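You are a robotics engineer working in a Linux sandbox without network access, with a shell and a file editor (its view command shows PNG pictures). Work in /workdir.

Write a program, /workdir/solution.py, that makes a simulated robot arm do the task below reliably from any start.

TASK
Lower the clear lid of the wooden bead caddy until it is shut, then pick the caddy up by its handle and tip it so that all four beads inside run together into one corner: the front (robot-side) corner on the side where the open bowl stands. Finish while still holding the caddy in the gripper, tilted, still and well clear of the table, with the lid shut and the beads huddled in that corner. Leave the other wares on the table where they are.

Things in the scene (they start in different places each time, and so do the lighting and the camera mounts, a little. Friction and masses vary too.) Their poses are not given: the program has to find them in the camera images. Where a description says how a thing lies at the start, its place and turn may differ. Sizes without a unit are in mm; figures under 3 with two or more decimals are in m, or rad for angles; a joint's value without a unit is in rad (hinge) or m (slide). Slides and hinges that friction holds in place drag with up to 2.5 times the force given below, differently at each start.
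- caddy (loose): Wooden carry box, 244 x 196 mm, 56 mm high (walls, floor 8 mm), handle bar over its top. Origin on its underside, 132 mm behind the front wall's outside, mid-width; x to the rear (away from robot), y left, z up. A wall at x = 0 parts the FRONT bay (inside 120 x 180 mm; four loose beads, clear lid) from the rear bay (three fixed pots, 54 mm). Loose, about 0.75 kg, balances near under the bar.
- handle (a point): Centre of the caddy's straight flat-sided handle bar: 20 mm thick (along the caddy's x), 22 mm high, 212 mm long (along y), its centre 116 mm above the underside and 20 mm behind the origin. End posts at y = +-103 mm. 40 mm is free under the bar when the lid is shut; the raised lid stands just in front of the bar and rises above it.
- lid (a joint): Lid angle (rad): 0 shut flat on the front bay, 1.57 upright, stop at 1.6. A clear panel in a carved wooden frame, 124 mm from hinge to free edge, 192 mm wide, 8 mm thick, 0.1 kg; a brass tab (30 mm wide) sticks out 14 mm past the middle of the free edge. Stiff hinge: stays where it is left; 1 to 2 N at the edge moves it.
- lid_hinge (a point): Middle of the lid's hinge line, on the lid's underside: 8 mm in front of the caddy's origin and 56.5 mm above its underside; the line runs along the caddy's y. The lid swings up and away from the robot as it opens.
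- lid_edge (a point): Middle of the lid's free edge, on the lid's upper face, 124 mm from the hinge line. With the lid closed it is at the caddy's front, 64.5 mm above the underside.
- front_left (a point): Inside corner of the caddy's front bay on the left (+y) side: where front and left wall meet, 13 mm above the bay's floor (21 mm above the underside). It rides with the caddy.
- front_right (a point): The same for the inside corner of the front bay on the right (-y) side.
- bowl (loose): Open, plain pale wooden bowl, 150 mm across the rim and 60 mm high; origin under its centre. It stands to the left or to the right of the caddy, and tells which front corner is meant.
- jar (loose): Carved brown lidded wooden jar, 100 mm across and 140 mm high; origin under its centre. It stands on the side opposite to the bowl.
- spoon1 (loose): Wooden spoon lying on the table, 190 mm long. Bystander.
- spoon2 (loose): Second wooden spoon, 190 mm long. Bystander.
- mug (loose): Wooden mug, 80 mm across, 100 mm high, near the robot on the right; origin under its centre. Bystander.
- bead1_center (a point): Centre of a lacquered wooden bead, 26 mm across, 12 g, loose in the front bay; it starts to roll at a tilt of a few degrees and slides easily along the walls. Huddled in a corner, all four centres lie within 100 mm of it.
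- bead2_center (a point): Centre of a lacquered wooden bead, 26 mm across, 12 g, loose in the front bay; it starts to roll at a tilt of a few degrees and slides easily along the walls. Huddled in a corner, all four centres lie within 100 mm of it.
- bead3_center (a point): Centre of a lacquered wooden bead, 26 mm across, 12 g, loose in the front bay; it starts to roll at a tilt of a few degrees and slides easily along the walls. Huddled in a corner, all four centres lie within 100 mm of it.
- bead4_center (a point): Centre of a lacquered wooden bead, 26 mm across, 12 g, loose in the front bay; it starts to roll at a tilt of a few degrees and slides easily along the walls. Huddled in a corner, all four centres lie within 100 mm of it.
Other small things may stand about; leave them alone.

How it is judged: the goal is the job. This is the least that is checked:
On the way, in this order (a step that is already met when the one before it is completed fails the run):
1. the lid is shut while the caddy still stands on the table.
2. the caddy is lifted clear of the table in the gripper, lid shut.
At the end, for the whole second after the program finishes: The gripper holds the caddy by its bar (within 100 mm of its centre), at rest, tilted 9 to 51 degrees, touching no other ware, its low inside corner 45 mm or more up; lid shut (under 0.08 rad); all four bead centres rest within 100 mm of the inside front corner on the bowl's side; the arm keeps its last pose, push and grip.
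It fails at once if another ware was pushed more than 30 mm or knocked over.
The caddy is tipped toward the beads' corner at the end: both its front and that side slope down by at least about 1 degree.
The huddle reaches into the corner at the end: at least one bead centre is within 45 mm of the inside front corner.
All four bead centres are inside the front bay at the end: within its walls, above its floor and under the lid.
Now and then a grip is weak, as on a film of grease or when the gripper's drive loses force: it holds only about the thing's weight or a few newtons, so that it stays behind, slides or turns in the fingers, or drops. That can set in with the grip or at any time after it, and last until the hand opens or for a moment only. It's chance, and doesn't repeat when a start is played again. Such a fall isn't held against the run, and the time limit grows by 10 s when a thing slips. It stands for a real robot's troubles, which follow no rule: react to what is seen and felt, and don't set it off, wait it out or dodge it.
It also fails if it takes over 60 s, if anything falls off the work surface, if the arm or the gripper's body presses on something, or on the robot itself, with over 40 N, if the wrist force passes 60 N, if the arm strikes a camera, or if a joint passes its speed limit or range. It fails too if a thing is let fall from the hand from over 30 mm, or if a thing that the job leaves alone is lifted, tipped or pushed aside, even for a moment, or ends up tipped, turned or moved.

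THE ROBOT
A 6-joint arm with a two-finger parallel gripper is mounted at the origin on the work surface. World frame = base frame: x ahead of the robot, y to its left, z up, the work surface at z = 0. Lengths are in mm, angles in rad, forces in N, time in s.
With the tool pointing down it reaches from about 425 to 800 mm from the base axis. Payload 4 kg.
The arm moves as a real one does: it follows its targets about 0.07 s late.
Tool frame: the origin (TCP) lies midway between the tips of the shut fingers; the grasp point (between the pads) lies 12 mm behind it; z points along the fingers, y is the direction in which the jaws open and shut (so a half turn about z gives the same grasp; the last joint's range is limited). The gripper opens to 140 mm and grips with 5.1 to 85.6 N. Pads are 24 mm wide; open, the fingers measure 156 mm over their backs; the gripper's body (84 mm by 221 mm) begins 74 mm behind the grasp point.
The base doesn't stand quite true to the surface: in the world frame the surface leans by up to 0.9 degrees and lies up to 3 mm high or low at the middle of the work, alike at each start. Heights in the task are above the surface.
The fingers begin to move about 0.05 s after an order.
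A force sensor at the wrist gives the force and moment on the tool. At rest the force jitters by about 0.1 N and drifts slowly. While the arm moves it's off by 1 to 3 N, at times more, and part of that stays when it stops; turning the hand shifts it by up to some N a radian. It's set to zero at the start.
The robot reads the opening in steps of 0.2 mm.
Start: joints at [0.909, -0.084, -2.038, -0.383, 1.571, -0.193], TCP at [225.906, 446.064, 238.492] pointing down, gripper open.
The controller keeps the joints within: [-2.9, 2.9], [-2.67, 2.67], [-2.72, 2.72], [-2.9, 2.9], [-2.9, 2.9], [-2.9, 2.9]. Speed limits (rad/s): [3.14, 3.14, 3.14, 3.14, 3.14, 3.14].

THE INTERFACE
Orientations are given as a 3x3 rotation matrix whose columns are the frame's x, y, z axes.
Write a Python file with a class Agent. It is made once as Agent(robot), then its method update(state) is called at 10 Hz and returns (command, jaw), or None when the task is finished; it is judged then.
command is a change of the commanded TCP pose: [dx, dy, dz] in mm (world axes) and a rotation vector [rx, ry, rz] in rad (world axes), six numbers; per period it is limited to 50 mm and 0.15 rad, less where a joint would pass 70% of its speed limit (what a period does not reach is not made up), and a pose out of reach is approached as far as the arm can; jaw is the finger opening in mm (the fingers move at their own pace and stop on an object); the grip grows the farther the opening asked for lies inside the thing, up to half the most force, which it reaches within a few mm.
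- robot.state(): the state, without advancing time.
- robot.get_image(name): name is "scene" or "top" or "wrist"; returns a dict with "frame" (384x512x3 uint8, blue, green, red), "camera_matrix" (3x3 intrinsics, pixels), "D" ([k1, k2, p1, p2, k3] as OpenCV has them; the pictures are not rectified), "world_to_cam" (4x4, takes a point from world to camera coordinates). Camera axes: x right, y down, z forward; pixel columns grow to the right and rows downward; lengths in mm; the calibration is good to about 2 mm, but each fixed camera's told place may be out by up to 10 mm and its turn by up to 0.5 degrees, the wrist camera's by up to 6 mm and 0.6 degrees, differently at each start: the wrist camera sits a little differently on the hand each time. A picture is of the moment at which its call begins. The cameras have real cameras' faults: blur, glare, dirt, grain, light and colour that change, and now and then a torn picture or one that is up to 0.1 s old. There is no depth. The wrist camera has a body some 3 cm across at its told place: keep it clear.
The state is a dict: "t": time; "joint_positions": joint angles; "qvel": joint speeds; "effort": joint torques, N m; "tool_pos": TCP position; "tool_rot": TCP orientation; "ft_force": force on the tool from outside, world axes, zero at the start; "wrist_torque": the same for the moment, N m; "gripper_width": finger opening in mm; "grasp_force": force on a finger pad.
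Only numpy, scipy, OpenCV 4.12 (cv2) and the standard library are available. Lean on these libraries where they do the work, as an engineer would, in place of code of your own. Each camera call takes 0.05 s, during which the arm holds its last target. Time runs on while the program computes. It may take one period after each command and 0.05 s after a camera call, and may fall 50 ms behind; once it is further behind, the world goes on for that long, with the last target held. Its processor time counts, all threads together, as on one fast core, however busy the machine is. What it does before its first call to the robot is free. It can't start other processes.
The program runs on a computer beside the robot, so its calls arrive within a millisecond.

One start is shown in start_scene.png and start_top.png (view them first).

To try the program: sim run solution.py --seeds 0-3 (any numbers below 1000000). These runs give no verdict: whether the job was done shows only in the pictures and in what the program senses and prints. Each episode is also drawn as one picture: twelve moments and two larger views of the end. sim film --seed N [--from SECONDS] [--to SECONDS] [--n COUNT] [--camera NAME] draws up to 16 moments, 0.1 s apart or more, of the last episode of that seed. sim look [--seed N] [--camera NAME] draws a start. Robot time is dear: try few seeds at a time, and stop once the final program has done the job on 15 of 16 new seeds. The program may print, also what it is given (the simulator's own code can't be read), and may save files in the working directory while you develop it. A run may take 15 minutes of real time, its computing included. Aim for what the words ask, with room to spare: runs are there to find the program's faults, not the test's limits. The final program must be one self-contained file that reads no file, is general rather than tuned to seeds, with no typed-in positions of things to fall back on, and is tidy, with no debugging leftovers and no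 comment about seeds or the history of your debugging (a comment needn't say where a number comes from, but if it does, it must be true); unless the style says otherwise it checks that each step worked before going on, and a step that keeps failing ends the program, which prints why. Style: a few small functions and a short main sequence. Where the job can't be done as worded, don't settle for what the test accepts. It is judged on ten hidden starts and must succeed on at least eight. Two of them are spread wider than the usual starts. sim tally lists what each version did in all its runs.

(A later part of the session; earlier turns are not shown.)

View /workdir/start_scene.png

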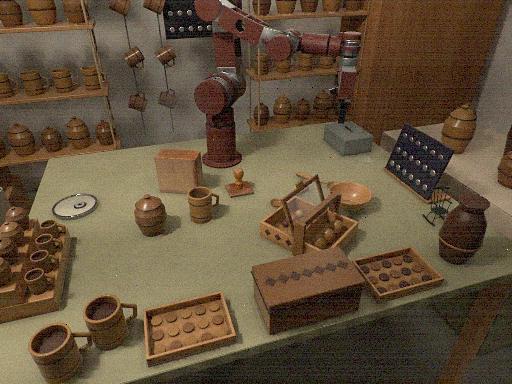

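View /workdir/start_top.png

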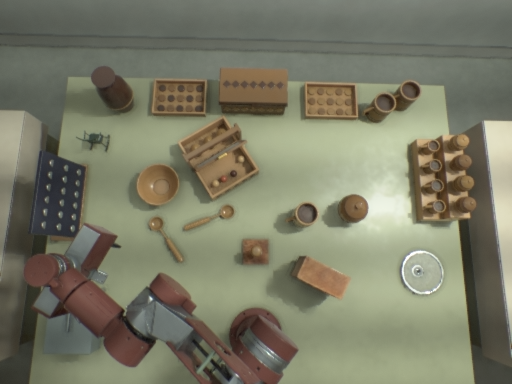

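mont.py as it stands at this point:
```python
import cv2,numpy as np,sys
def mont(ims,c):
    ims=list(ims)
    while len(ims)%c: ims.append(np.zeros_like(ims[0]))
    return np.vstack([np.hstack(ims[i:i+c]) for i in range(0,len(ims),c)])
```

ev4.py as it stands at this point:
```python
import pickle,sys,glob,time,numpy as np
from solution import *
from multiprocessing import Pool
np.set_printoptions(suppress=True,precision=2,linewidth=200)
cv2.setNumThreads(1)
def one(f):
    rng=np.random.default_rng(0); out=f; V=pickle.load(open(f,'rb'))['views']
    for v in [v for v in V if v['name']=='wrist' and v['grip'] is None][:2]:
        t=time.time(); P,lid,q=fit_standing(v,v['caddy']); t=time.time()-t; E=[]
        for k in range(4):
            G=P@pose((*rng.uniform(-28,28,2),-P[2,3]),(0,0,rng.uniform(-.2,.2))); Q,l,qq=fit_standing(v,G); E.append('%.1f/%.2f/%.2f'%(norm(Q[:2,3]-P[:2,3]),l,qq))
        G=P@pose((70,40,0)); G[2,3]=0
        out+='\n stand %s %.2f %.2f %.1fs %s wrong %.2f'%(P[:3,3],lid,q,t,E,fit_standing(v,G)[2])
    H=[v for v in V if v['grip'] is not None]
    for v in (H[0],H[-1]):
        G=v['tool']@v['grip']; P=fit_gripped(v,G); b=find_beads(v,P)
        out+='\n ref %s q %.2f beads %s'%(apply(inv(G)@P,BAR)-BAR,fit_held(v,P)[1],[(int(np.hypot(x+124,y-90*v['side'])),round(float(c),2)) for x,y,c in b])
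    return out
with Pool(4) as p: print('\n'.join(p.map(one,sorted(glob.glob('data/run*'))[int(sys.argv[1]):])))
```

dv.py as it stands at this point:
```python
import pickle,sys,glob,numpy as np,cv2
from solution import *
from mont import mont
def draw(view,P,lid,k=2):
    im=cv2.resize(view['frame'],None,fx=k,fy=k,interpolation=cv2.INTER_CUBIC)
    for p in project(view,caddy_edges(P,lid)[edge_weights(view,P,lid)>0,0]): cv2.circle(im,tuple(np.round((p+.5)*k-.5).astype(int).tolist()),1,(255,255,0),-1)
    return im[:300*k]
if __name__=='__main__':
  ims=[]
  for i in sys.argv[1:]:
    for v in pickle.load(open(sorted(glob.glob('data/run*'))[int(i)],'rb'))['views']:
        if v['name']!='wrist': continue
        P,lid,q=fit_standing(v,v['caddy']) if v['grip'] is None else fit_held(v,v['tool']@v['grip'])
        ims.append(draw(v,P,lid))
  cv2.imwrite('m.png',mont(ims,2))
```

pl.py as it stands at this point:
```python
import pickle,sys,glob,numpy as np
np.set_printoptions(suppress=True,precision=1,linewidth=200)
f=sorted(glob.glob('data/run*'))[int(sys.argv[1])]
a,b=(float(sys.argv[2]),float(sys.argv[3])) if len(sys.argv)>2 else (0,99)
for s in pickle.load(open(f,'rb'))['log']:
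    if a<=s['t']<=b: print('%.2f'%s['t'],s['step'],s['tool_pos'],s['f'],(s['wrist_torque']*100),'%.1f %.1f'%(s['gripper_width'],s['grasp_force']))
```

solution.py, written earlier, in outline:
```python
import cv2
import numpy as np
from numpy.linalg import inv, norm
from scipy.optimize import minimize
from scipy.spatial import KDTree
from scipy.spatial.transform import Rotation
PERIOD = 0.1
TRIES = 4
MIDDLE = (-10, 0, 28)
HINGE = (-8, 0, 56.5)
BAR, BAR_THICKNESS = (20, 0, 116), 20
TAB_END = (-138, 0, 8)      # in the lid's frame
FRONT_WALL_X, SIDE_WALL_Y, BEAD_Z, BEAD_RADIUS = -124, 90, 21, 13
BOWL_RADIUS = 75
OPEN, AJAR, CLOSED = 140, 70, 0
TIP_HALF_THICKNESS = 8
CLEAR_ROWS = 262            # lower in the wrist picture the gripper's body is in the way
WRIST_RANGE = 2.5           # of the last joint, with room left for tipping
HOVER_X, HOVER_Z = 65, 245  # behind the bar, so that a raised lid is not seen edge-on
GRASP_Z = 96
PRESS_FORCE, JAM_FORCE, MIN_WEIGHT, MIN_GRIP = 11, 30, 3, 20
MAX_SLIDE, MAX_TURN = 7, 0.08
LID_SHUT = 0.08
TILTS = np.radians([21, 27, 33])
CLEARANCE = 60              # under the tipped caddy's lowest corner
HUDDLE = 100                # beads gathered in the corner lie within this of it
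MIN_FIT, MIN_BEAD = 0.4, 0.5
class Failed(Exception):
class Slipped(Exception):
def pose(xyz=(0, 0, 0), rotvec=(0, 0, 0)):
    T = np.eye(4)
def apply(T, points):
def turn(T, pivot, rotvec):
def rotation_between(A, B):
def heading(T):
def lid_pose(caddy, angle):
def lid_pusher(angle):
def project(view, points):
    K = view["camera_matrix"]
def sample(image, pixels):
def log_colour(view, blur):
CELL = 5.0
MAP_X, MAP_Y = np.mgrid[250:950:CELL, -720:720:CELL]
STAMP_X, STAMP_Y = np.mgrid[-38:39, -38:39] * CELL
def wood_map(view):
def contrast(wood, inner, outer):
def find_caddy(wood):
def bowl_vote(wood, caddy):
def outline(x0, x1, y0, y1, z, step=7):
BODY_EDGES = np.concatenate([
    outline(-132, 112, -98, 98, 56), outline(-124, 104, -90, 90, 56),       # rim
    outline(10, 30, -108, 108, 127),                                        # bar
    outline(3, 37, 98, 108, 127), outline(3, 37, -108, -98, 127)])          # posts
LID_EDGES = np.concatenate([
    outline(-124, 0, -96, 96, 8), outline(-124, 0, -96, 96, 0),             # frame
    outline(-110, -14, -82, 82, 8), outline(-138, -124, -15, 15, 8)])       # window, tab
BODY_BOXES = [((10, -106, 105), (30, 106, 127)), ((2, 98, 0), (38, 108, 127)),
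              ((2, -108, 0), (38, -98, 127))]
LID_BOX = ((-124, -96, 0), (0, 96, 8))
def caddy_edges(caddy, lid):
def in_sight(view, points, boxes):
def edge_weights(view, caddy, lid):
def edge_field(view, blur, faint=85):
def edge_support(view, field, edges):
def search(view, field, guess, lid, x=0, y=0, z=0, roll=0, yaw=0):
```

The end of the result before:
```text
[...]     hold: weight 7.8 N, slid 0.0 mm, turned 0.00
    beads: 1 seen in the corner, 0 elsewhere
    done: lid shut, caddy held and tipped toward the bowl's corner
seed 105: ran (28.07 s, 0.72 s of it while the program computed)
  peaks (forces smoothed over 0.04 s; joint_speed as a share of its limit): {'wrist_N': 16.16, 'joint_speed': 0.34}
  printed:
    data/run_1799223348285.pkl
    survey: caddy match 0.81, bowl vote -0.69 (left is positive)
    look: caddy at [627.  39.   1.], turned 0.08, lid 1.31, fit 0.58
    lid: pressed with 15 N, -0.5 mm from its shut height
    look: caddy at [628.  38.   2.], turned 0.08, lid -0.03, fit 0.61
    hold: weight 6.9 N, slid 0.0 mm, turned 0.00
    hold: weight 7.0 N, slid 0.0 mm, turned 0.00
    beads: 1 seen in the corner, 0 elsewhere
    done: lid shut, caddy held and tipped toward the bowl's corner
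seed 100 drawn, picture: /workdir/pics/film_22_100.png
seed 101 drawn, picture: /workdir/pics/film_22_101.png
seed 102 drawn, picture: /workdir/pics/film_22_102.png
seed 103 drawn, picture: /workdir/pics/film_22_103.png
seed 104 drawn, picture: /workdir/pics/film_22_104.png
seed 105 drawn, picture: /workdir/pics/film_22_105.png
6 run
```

```bash
cd /workdir; cat > ends.py <<'E'
import sys,glob,cv2
from mont import mont
ims=[]
for s in sys.argv[1:]:
    f=max(glob.glob('pics/film_*_%s.png'%s),key=lambda f:int(f.split('_')[1])); im=cv2.imread(f)[675:].copy()
    cv2.putText(im,s,(520,430),0,1,(0,255,255),2); ims.append(im)
cv2.imwrite('m.png',mont(ims,2))
E
python3 ends.py 100 101 102 103 104 105; OMP_NUM_THREADS=1 python3 ev4.py -6 | grep -v stand
```

View /workdir/m.png

```text
data/run_1799223296287.pkl
 ref [-0.89  1.43 -3.06] q 0.66 beads [(79, 0.64), (139, 0.46), (149, 0.46), (117, 0.4)]
 ref [  0.07   0.88 -10.11] q 0.64 beads [(67, 0.7), (15, 0.37), (46, 0.35), (140, 0.32)]
data/run_1799223296593.pkl
 ref [2.45 1.88 1.19] q 0.66 beads [(72, 0.8), (129, 0.41), (114, 0.35), (92, 0.31)]
 ref [3.31 2.22 0.52] q 0.55 beads [(67, 0.3), (42, 0.28), (42, 0.16), (15, 0.14)]
data/run_1799223296598.pkl
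 ref [-0.44  0.04  2.08] q 0.58 beads [(107, 0.68), (36, 0.68), (115, 0.34), (162, 0.29)]
 ref [0.74 0.01 1.77] q 0.55 beads [(40, 0.45), (42, 0.42), (67, 0.27), (64, 0.27)]
data/run_1799223296695.pkl
 ref [-1.65  0.77  4.4 ] q 0.62 beads [(56, 0.81), (138, 0.65), (93, 0.61), (116, 0.39)]
 ref [-1.35  0.98  4.21] q 0.57 beads [(64, 0.75), (90, 0.55), (41, 0.49), (17, 0.34)]
data/run_1799223347616.pkl
 ref [-1.32  0.36  2.68] q 0.68 beads [(76, 0.78), (122, 0.61), (153, 0.34), (86, 0.29)]
 ref [-1.57  0.92  1.43] q 0.66 beads [(71, 0.57), (20, 0.49), (40, 0.33), (46, 0.33)]
data/run_1799223348285.pkl
 ref [-6.28  1.43  3.12] q 0.58 beads [(133, 0.45), (59, 0.29), (94, 0.27), (150, 0.17)]
 ref [-5.31  0.82  1.81] q 0.66 beads [(66, 0.63), (92, 0.49), (19, 0.31), (39, 0.3)]
```

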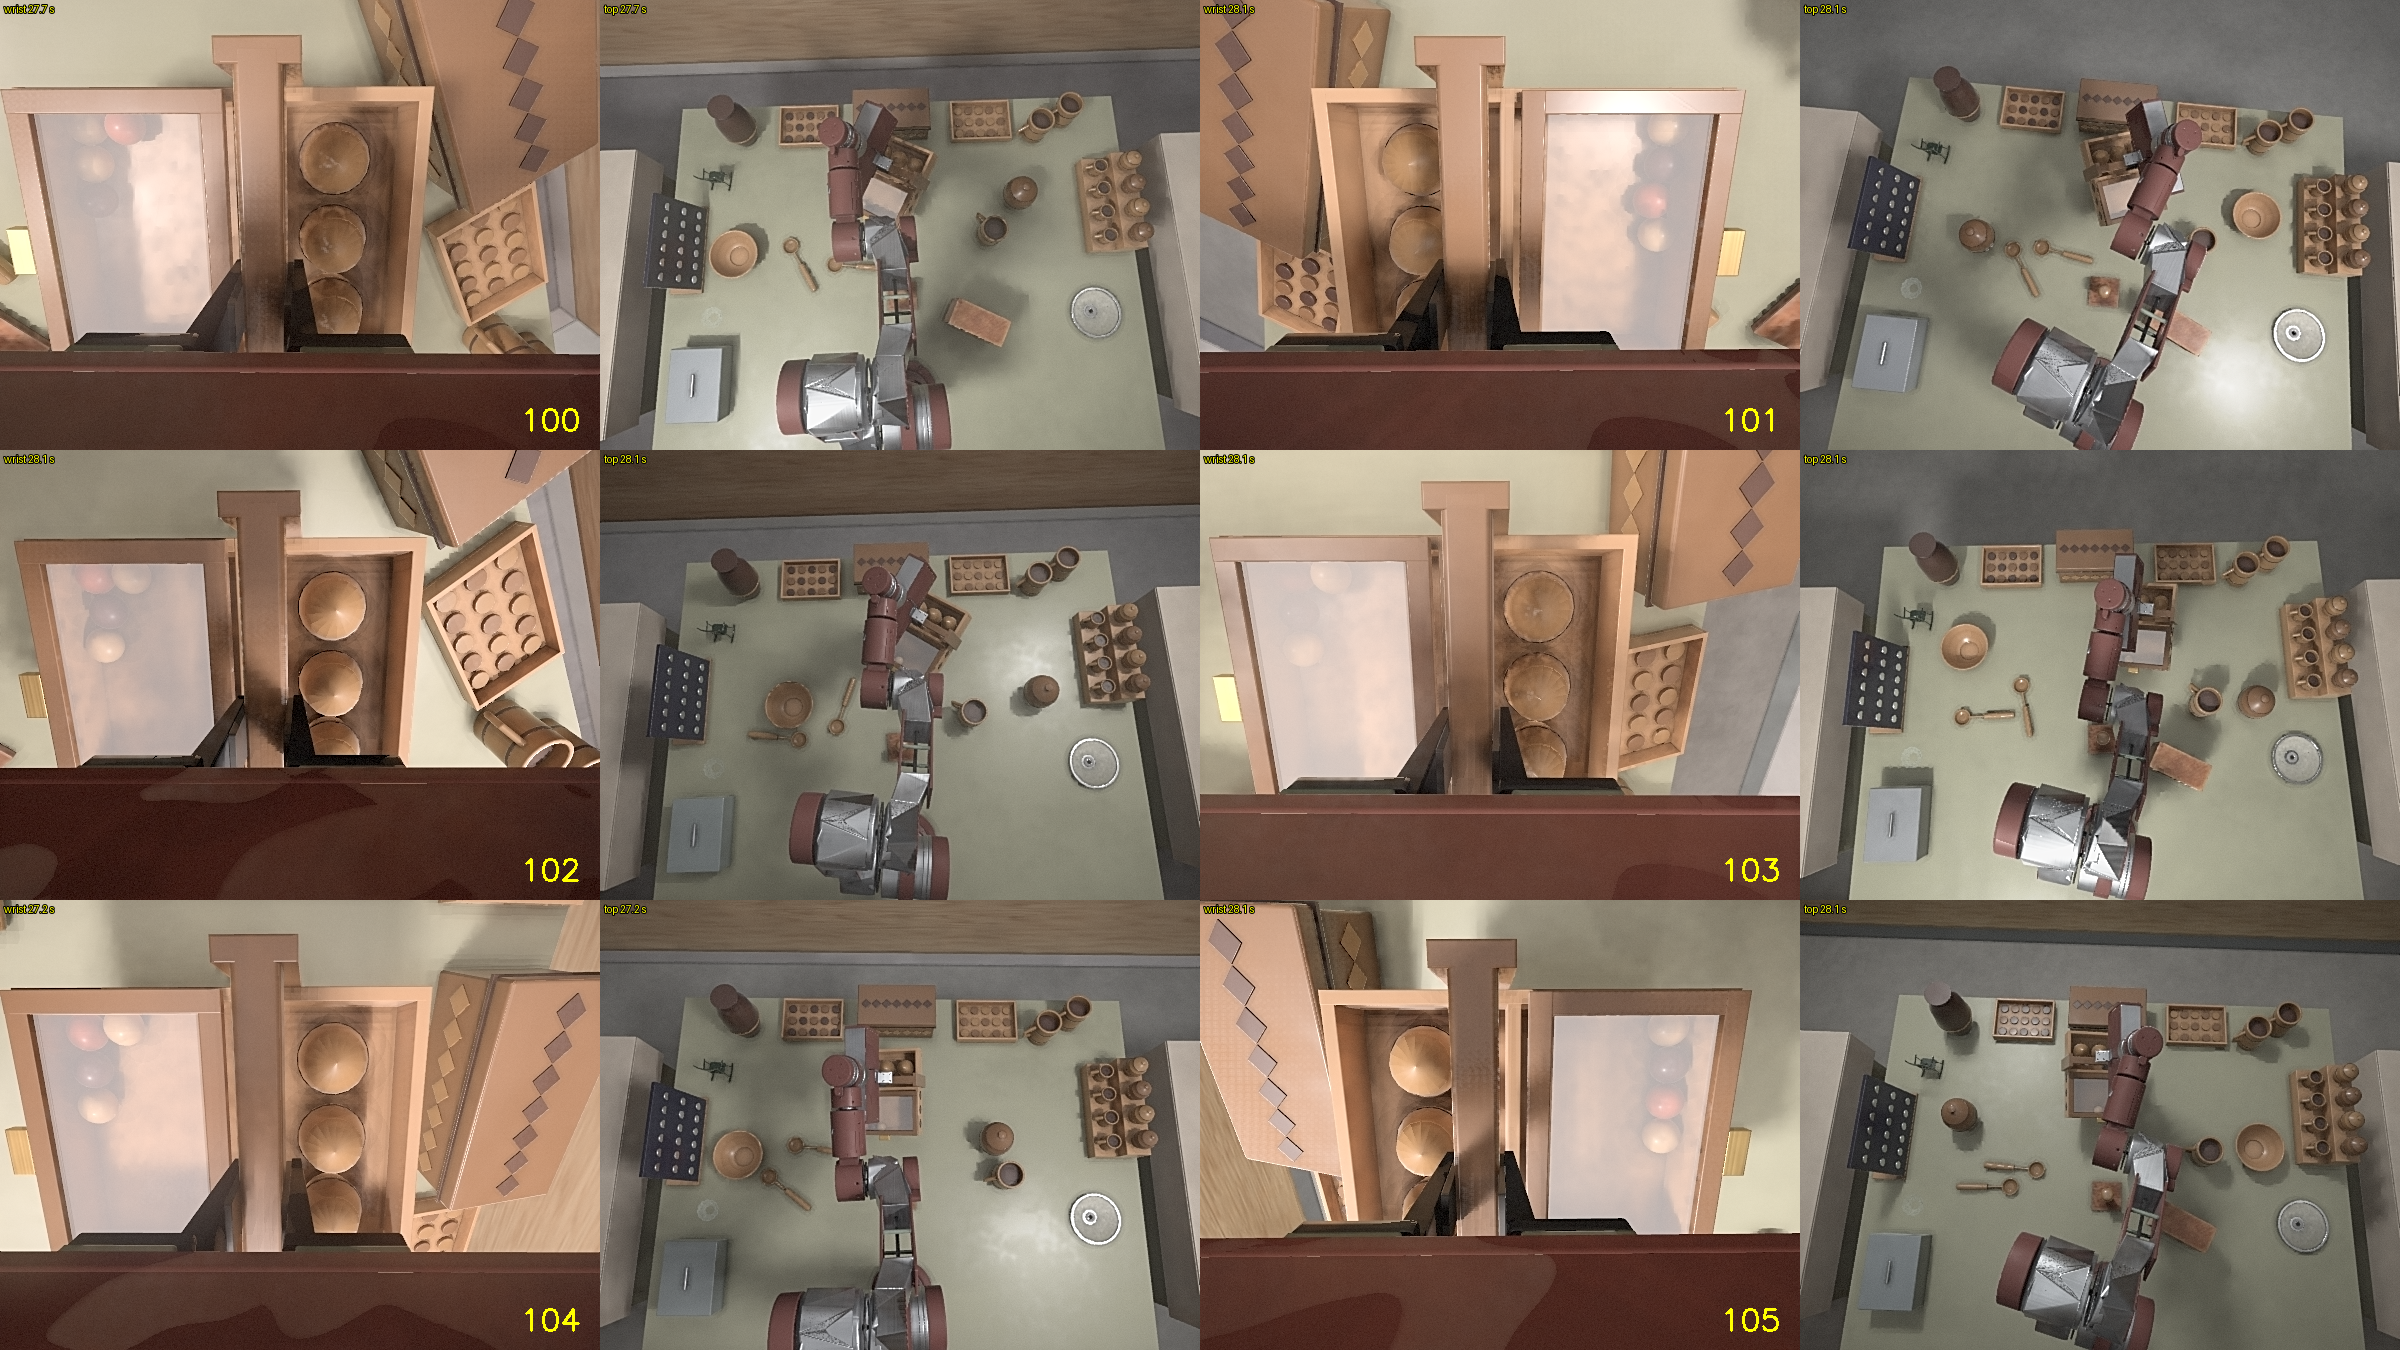

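```bash
cd /workdir; cat > ev7.py <<'E'
import pickle,glob
from solution import *
from dv import draw
from mont import mont
V=[v for v in pickle.load(open('data/run_1799223296287.pkl','rb'))['views'] if v['grip'] is not None]
G=inv(V[0]['tool'])@fit_gripped(V[0],V[0]['tool']@V[0]['grip'])
cv2.imwrite('m.png',mont([draw(v,v['tool']@G,0) for v in V]+[cv2.resize(cv2.absdiff(V[0]['frame'],V[-1]['frame'])*3,None,fx=2,fy=2)[:600]],2))
E
python3 ev7.py
```

View /workdir/m.png

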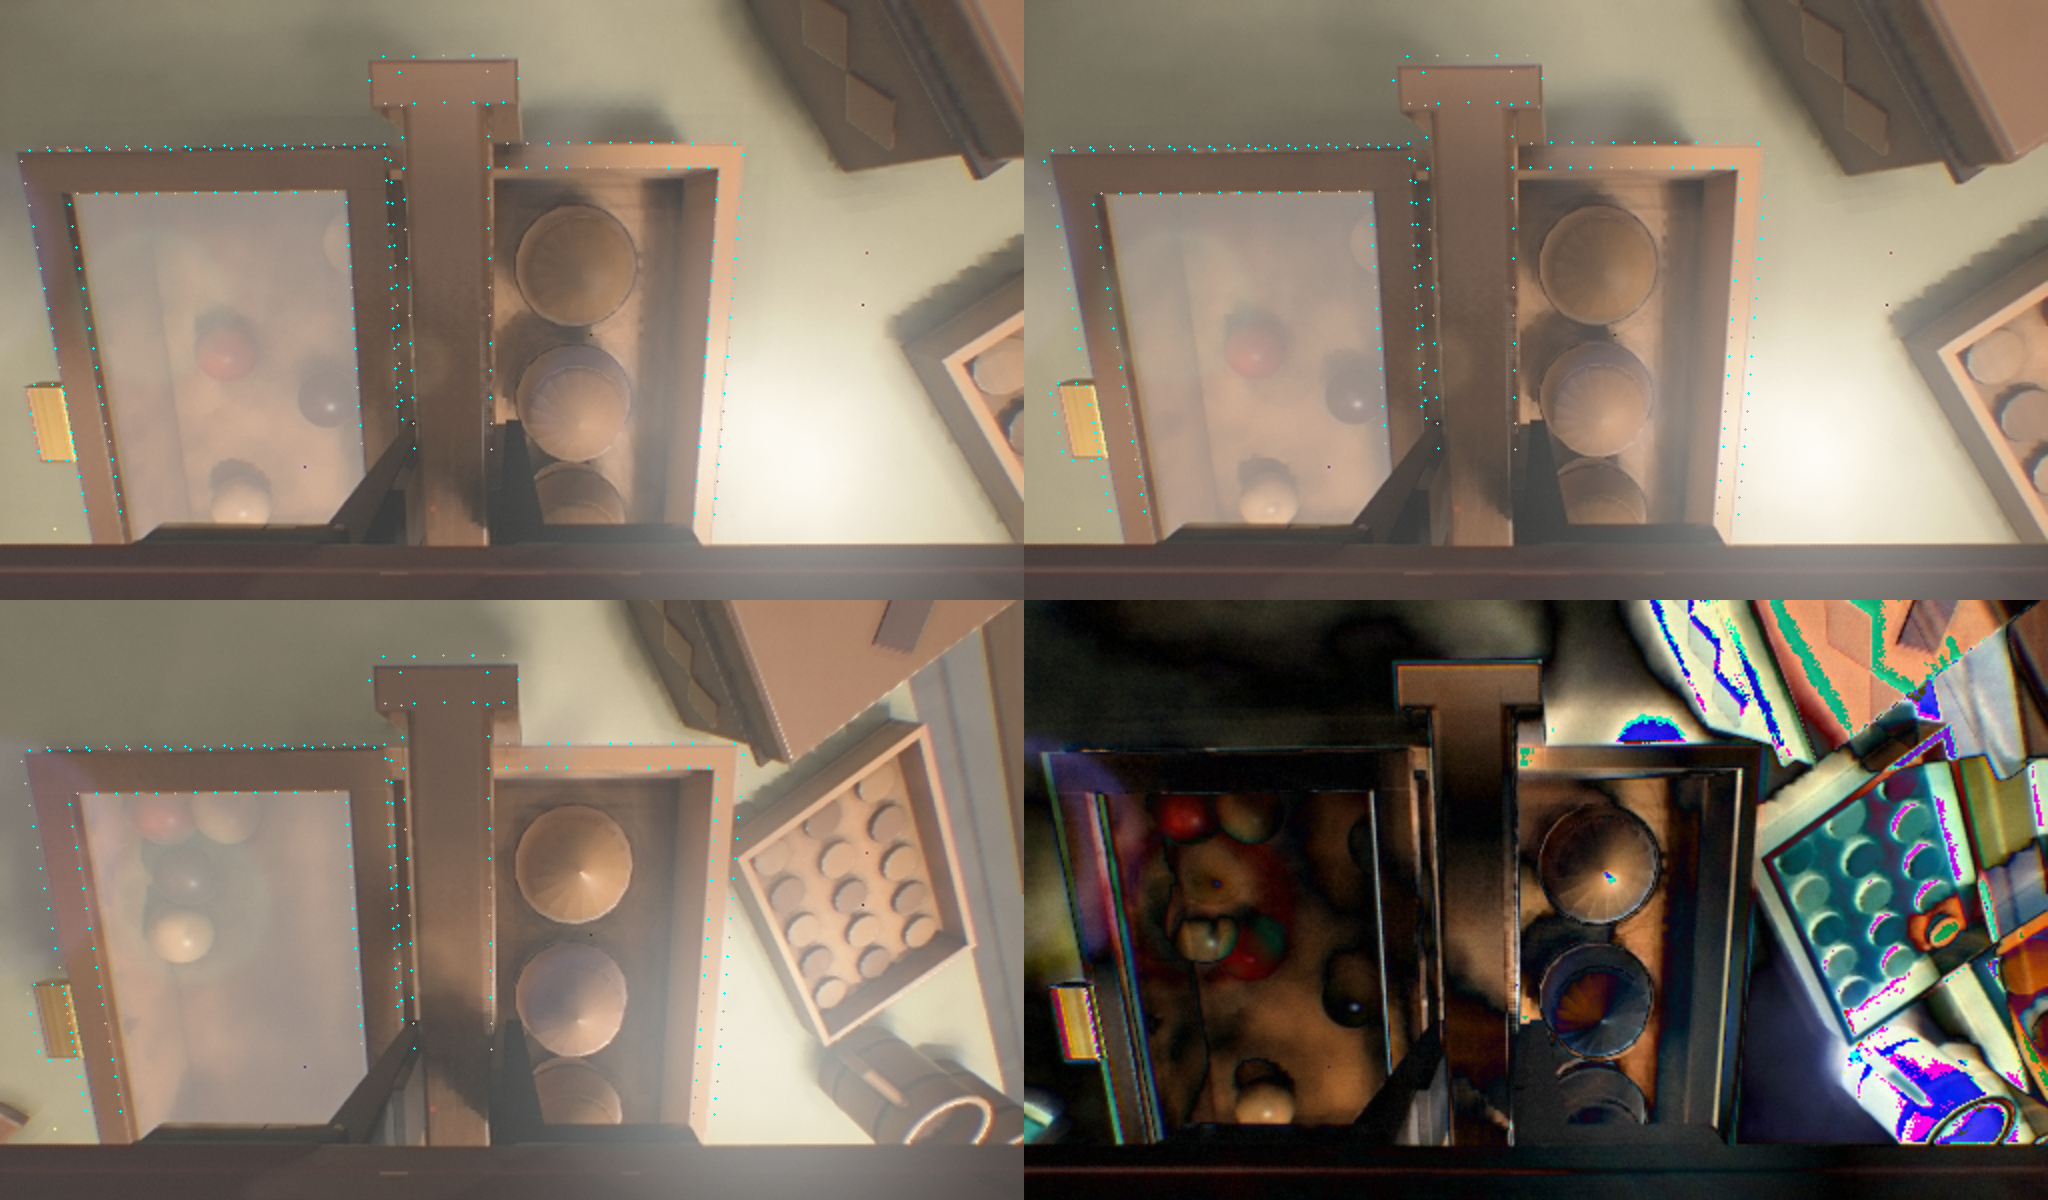

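```bash
cd /workdir; cat > tail2.py <<'E'

_B=Agent
class Agent(_B):
    n=0; over=False; on=False
    def update(s,st):
        if s.on and st['gripper_width']>15: st=dict(st,grasp_force=42.)
        o=super().update(st)
        if o is None: return o
        if STEP in s.log[-1]['step'] and not s.over:
            s.n+=1
            if s.n>AFTER: s.on=True
        if s.on and o[1]>30: s.on=False; s.over=True
        if s.on and s.n==AFTER+1 and not hasattr(s,'t0'): s.t0=st['t']; print('loosen at',s.t0)
        if s.on and st['t']-s.t0<LONG: return o[0],JAW
        return o
E
mk(){ (cat solution.py tail.py tail2.py; echo "STEP,AFTER,JAW,LONG=$2") > $1; }
mk devA.py "'gather',14,19.6,99"; mk devB.py "'lift',0,21,1.3"; mk devC.py "'gather',24,22,0.5"
sim run devA.py --seeds 106 & sleep 2; sim run devB.py --seeds 107 ; wait;  sim run devC.py --seeds 108
```

```text
seed 106: ran (28.48 s, 0.93 s of it while the program computed)
  peaks (forces smoothed over 0.04 s; joint_speed as a share of its limit): {'wrist_N': 15.84, 'joint_speed': 0.33}
  printed:
    data/run_1799223478341.pkl
    survey: caddy match 0.79, bowl vote -0.70 (left is positive)
    look: caddy at [622. -37.   3.], turned -0.16, lid 1.41, fit 0.64
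    lid: pressed with 15 N, -0.7 mm from its shut height
    look: caddy at [623. -37.   6.], turned -0.16, lid -0.04, fit 0.61
    hold: weight 6.8 N, slid 0.0 mm, turned 0.00
    loosen at 25.125
    hold: weight 7.2 N, slid 0.0 mm, turned 0.00
    beads: 2 seen in the corner, 0 elsewhere
    done: lid shut, caddy held and tipped toward the bowl's corner
seed 106 drawn, picture: /workdir/pics/film_23_106.png
1 run
seed 107: ran (39.25 s, 1.35 s of it while the program computed)
  peaks (forces smoothed over 0.04 s; joint_speed as a share of its limit): {'wrist_N': 14.25, 'joint_speed': 0.29}
  printed:
    data/run_1799223480517.pkl
    survey: caddy match 0.80, bowl vote -0.52 (left is positive)
    look: caddy at [582.  68.  -3.], turned 0.44, lid 1.23, fit 0.64
    lid: pressed with 14 N, -1.1 mm from its shut height
    look: caddy at [583.  67.  -1.], turned 0.45, lid -0.02, fit 0.56
    loosen at 21.0333
    slip: the caddy's weight is not in the hand
    look: caddy at [584.  67.  -1.], turned 0.45, lid -0.02, fit 0.56
    hold: weight 6.7 N, slid 0.0 mm, turned 0.00
    hold: weight 7.0 N, slid 0.0 mm, turned 0.00
    beads: 0 seen in the corner, 0 elsewhere
    done: lid shut, caddy held and tipped toward the bowl's corner
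seed 107 drawn, picture: /workdir/pics/film_24_107.png
1 run
seed 108: ran (41.03 s, 1.32 s of it while the program computed)
  peaks (forces smoothed over 0.04 s; joint_speed as a share of its limit): {'wrist_N': 15.41, 'joint_speed': 0.33}
  printed:
    data/run_1799223556672.pkl
    survey: caddy match 0.81, bowl vote -0.44 (left is positive)
    look: caddy at [629.  13.  -1.], turned -0.05, lid 1.27, fit 0.61
    lid: pressed with 14 N, -0.6 mm from its shut height
    look: caddy at [630.  12.  -2.], turned -0.05, lid -0.02, fit 0.60
    hold: weight 8.4 N, slid 0.0 mm, turned 0.00
    loosen at 26.0167
    slip: the fingers have lost their hold on the bar
    look: caddy at [641.  19.  -2.], turned 0.04, lid -0.02, fit 0.63
    hold: weight 8.2 N, slid 0.0 mm, turned 0.00
    hold: weight 8.4 N, slid 0.0 mm, turned 0.00
    beads: 1 seen in the corner, 0 elsewhere
    done: lid shut, caddy held and tipped toward the bowl's corner
seed 108 drawn, picture: /workdir/pics/film_25_108.png
1 run
```

```bash
cd /workdir; python3 pl.py -3 24.8 26.5 | cut -d' ' -f1,3-; python3 pl.py -1 25.8 29.5; sim film --seed 108 --from 25.8 --to 28.0 --n 12
```

```text
24.82 [632.  -48.7 168.7] [-0.8 -0.  -6.4] [-45.3  40.1  -0.7] 19.6 42.8
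24.93 [630.4 -49.9 175.8] [ 0.6 -0.3 -6.6] [-52.5  50.6   0.2] 19.6 42.8
25.02 [629.  -50.9 182.7] [ 0.3 -0.3 -6.6] [-55.2  54.6  -0.8] 19.6 42.8
25.12 [627.5 -52.  189.2] [ 0.2  0.3 -6.4] [-60.1  61.4  -0.8] 19.6 42.8
25.23 [626.2 -52.9 195. ] [ 0.8 -0.8 -6.6] [-64.3  65.6  -3.2] 19.6 42.0
25.32 [625.  -53.8 200.3] [-0.4 -0.6 -7.1] [-69.9  74.5  -1.5] 19.8 42.0
25.43 [624.  -54.5 204.9] [-0.2 -0.5 -7.3] [-70.9  76.6  -2.2] 19.8 42.0
25.52 [623.2 -55.1 208.4] [ 0.6 -0.8 -6.4] [-73.5  78.5  -1.6] 19.8 42.0
25.62 [622.6 -55.5 210.9] [-0.1 -0.2 -6.2] [-76.7  82.6  -0.9] 19.8 42.0
25.73 [622.3 -55.7 212.2] [-0.3 -0.2 -6.8] [-76.4  83.2  -2.8] 19.8 42.0
25.82 [622.2 -55.6 212.5] [ 0.  0. -7.] [-77.1  84.5  -1.7] 19.8 42.0
25.93 [622.2 -55.5 212.4] [-0.1 -0.1 -7.2] [-76.2  86.5  -1.5] 19.8 42.0
26.02 [622.2 -55.5 212.4] [-0.1 -0.  -7.1] [-78.9  84.5  -1.8] 19.8 42.0
26.12 [622.2 -55.5 212.4] [-0.2 -0.3 -7.3] [-77.9  86.8  -0.8] 19.8 42.0
26.23 [622.3 -55.6 212.5] [-0.  -0.2 -7.1] [-78.3  85.9  -0.6] 19.8 42.0
26.32 [622.3 -55.5 212.5] [-0.3 -0.1 -7.5] [-77.4  86.9  -1.5] 19.8 42.0
26.43 [622.3 -55.6 212.5] [-0.1 -0.  -7. ] [-77.8  85.7  -1.6] 19.8 42.0
25.82 gather_beads/carry/follow [630.5  -5.7 212.4] [-0.5  0.5 -8.2] [-88.6  85.7  -0.6] 19.6 42.8
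25.92 gather_beads/wait [630.5  -5.8 212.5] [-0.1  0.5 -8.1] [-90.9  83.5  -1.6] 19.6 42.8
26.02 gather_beads/wait [630.5  -5.7 212.4] [-0.3  0.5 -8.2] [-90.5  85.8  -0.8] 19.6 42.8
26.12 gather_beads/wait [631.4  -5.3 214.1] [-2.1  0.2 -2.6] [-48.5  68.8   3.7] 21.2 42.0
26.22 gather_beads/wait [632.7  -5.4 216.6] [-0.7  0.1 -0. ] [-38.   37.7  -0.4] 21.9 42.0
26.32 gather_beads/wait [632.6  -5.3 216.3] [-0.1 -0.  -0.7] [-37.2  39.5  -0.6] 21.9 42.0
26.42 gather_beads/wait [632.6  -5.4 216.3] [-0.4  0.1 -0.3] [-38.3  38.7  -1.6] 21.9 42.0
26.52 gather_beads/wait [632.7  -5.4 216.5] [-0.7 -0.  -0.3] [-37.5  37.2  -0.8] 21.9 42.0
26.62 gather_beads/wait [632.6  -5.3 216.3] [-0.3  0.1 -0.8] [-38.9  38.7  -1.1] 17.1 42.0
26.72 put_down/wait [632.7  -5.4 216.5] [-0.4  0.  -0.1] [-38.6  37.5  -0.7] 3.0 0.0
26.82 put_down/wait [632.6  -5.4 216.3] [-0.5  0.1 -0.6] [-38.1  39.   -0.1] 0.5 0.0
26.92 put_down/wait [632.6  -5.3 216.5] [-0.9  0.1 -0.2] [-38.3  38.8  -0.4] 0.5 0.0
27.02 put_down/set_jaw/wait [632.6  -5.3 216.4] [-0.9 -0.1  0.1] [-38.2  39.1   0.7] 0.5 0.0
27.12 put_down/set_jaw/wait [632.6  -5.3 216.3] [-0.8  0.2 -0.4] [-37.4  38.6  -0.5] 5.2 0.0
27.22 put_down/set_jaw/wait [632.7  -5.3 216.4] [-0.3  0.1 -0.2] [-37.9  39.5  -0.3] 24.6 0.0
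27.32 put_down/set_jaw/wait [632.6  -5.3 216.4] [-0.7  0.3 -0.4] [-39.2  39.1   0.5] 46.5 0.0
27.42 put_down/set_jaw/wait [632.6  -5.3 216.4] [-0.6  0.3 -0.4] [-36.9  37.5  -0.5] 65.7 0.0
27.52 put_down/set_jaw/wait [632.6  -5.3 216.4] [-0.5  0.3 -0.6] [-38.8  39.4  -1. ] 69.5 0.0
27.62 put_down/set_jaw/wait [632.6  -5.3 216.4] [-0.3  0.3 -0.4] [-37.9  38.   -0.2] 70.0 0.0
27.72 put_down/set_jaw/wait [632.6  -5.4 216.4] [-0.4  0.2 -0.4] [-36.6  39.2  -0.3] 70.0 0.0
27.82 put_down/rise_to/move/follow [632.6  -5.3 216.3] [-0.6  0.2 -0.1] [-38.4  38.7  -0.7] 70.0 0.0
27.92 put_down/rise_to/move/follow [632.6  -5.3 216.4] [-0.3  0.3 -0.1] [-36.7  37.3  -0.2] 70.0 0.0
28.02 put_down/rise_to/move/follow [632.6  -5.3 216.4] [-0.4  0.3 -0.2] [-37.7  38.5  -0.5] 70.0 0.0
28.12 put_down/rise_to/move/follow [632.6  -5.3 216.5] [-0.4 -0.2 -0.3] [-38.4  37.8  -0.5] 70.0 0.0
28.22 put_down/rise_to/move/follow [632.6  -5.3 216.4] [-0.3  0.1 -0.3] [-38.5  38.1  -0.9] 70.0 0.0
28.32 put_down/rise_to/move/follow [632.6  -5.3 216.4] [-0.4  0.1 -0.2] [-37.6  38.5  -0. ] 70.0 0.0
28.42 put_down/rise_to/move/follow [632.6  -5.3 216.4] [-0.2 -0.1 -0.5] [-38.4  39.5  -1.3] 70.0 0.0
28.52 put_down/rise_to/move/follow [632.6  -5.3 216.4] [-0.1  0.  -0.4] [-38.8  38.1  -0.2] 70.0 0.0
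28.62 look/move/follow [632.6  -5.3 216.4] [-0.2  0.  -0.2] [-37.4  38.6  -1.2] 70.0 0.0
28.72 look/move/follow [632.7  -5.8 216.3] [-1.1 -0.4 -0.8] [-40.7  39.2  -1.1] 74.8 0.0
28.82 look/move/follow [633.8  -5.9 216. ] [-0.6 -0.7 -1. ] [-41.5  40.3   0.5] 94.2 0.0
28.92 look/move/follow [637.   -4.8 216.7] [-0.4 -1.  -0.7] [-37.   38.2  -0.6] 116.1 0.0
29.02 look/move/follow [642.2  -3.5 219.2] [ 0.5 -1.1 -1.1] [-35.1  32.1  -1. ] 135.4 0.0
29.12 look/move/follow [648.2  -1.9 221.8] [-1.3  0.6 -0.5] [-30.2  28.4  -0.4] 139.5 0.0
29.22 look/move/follow [654.9  -0.2 224.8] [-0.7  0.1 -0.4] [-26.9  22.9  -0.7] 140.0 0.0
29.32 look/move/follow [662.    1.7 228. ] [-1.  -0.9 -1.5] [-22.4  20.4   1.2] 140.0 0.0
29.42 look/move/follow [669.1   3.5 231. ] [-0.8 -1.   0.6] [-18.2  13.6   0.4] 140.0 0.0
picture: /workdir/pics/part_0_108.png
```

View /workdir/pics/part_0_108.png

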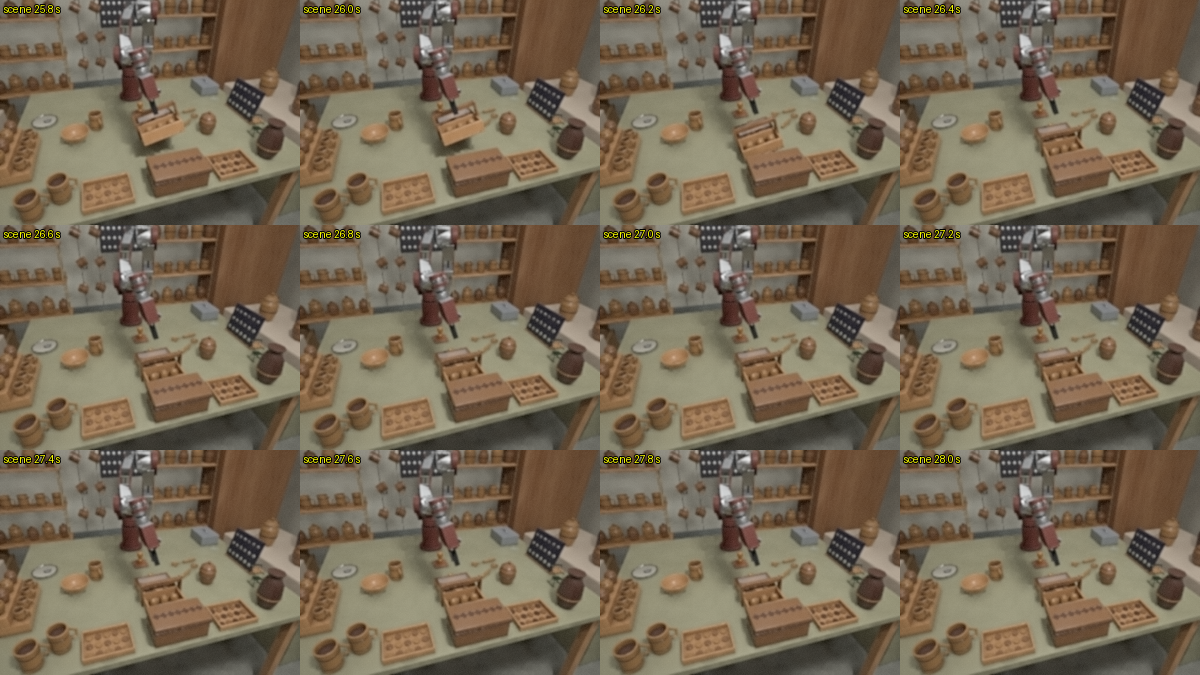

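```bash
cd /workdir; sed -i "s/st=dict(st,grasp_force=42.)/print('true grip',round(st['grasp_force'],1),end='; ') if s.n%8==0 and s.n<50 and STEP in s.log[-1]['step'] else 0; st=dict(st,grasp_force=42.)/" tail2.py; mk(){ (cat solution.py tail.py tail2.py; echo "STEP,AFTER,JAW,LONG=$2") > $1; }
mk devA.py "'gather',12,19.93,99"; sim run devA.py --seeds 106
```

```text
seed 106: ran (41.55 s, 1.7 s of it while the program computed)
  peaks (forces smoothed over 0.04 s; joint_speed as a share of its limit): {'wrist_N': 15.86, 'joint_speed': 0.33}
  printed:
    data/run_1799223653963.pkl
    survey: caddy match 0.79, bowl vote -0.70 (left is positive)
    look: caddy at [622. -37.   3.], turned -0.16, lid 1.41, fit 0.64
    lid: pressed with 14 N, -0.7 mm from its shut height
    look: caddy at [624. -37.   6.], turned -0.16, lid -0.03, fit 0.60
    hold: weight 6.9 N, slid 0.0 mm, turned 0.00
    loosen at 24.9417
    true grip 2.7; slip: the caddy's weight is not in the hand
    look: caddy at [662. -72.   7.], turned -0.31, lid -0.03, fit 0.55
    hold: weight 7.6 N, slid 0.0 mm, turned 0.00
    hold: weight 7.2 N, slid 0.0 mm, turned 0.00
    beads: 2 seen in the corner, 0 elsewhere
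    done: lid shut, caddy held and tipped toward the bowl's corner
seed 106 drawn, picture: /workdir/pics/film_26_106.png
1 run
```

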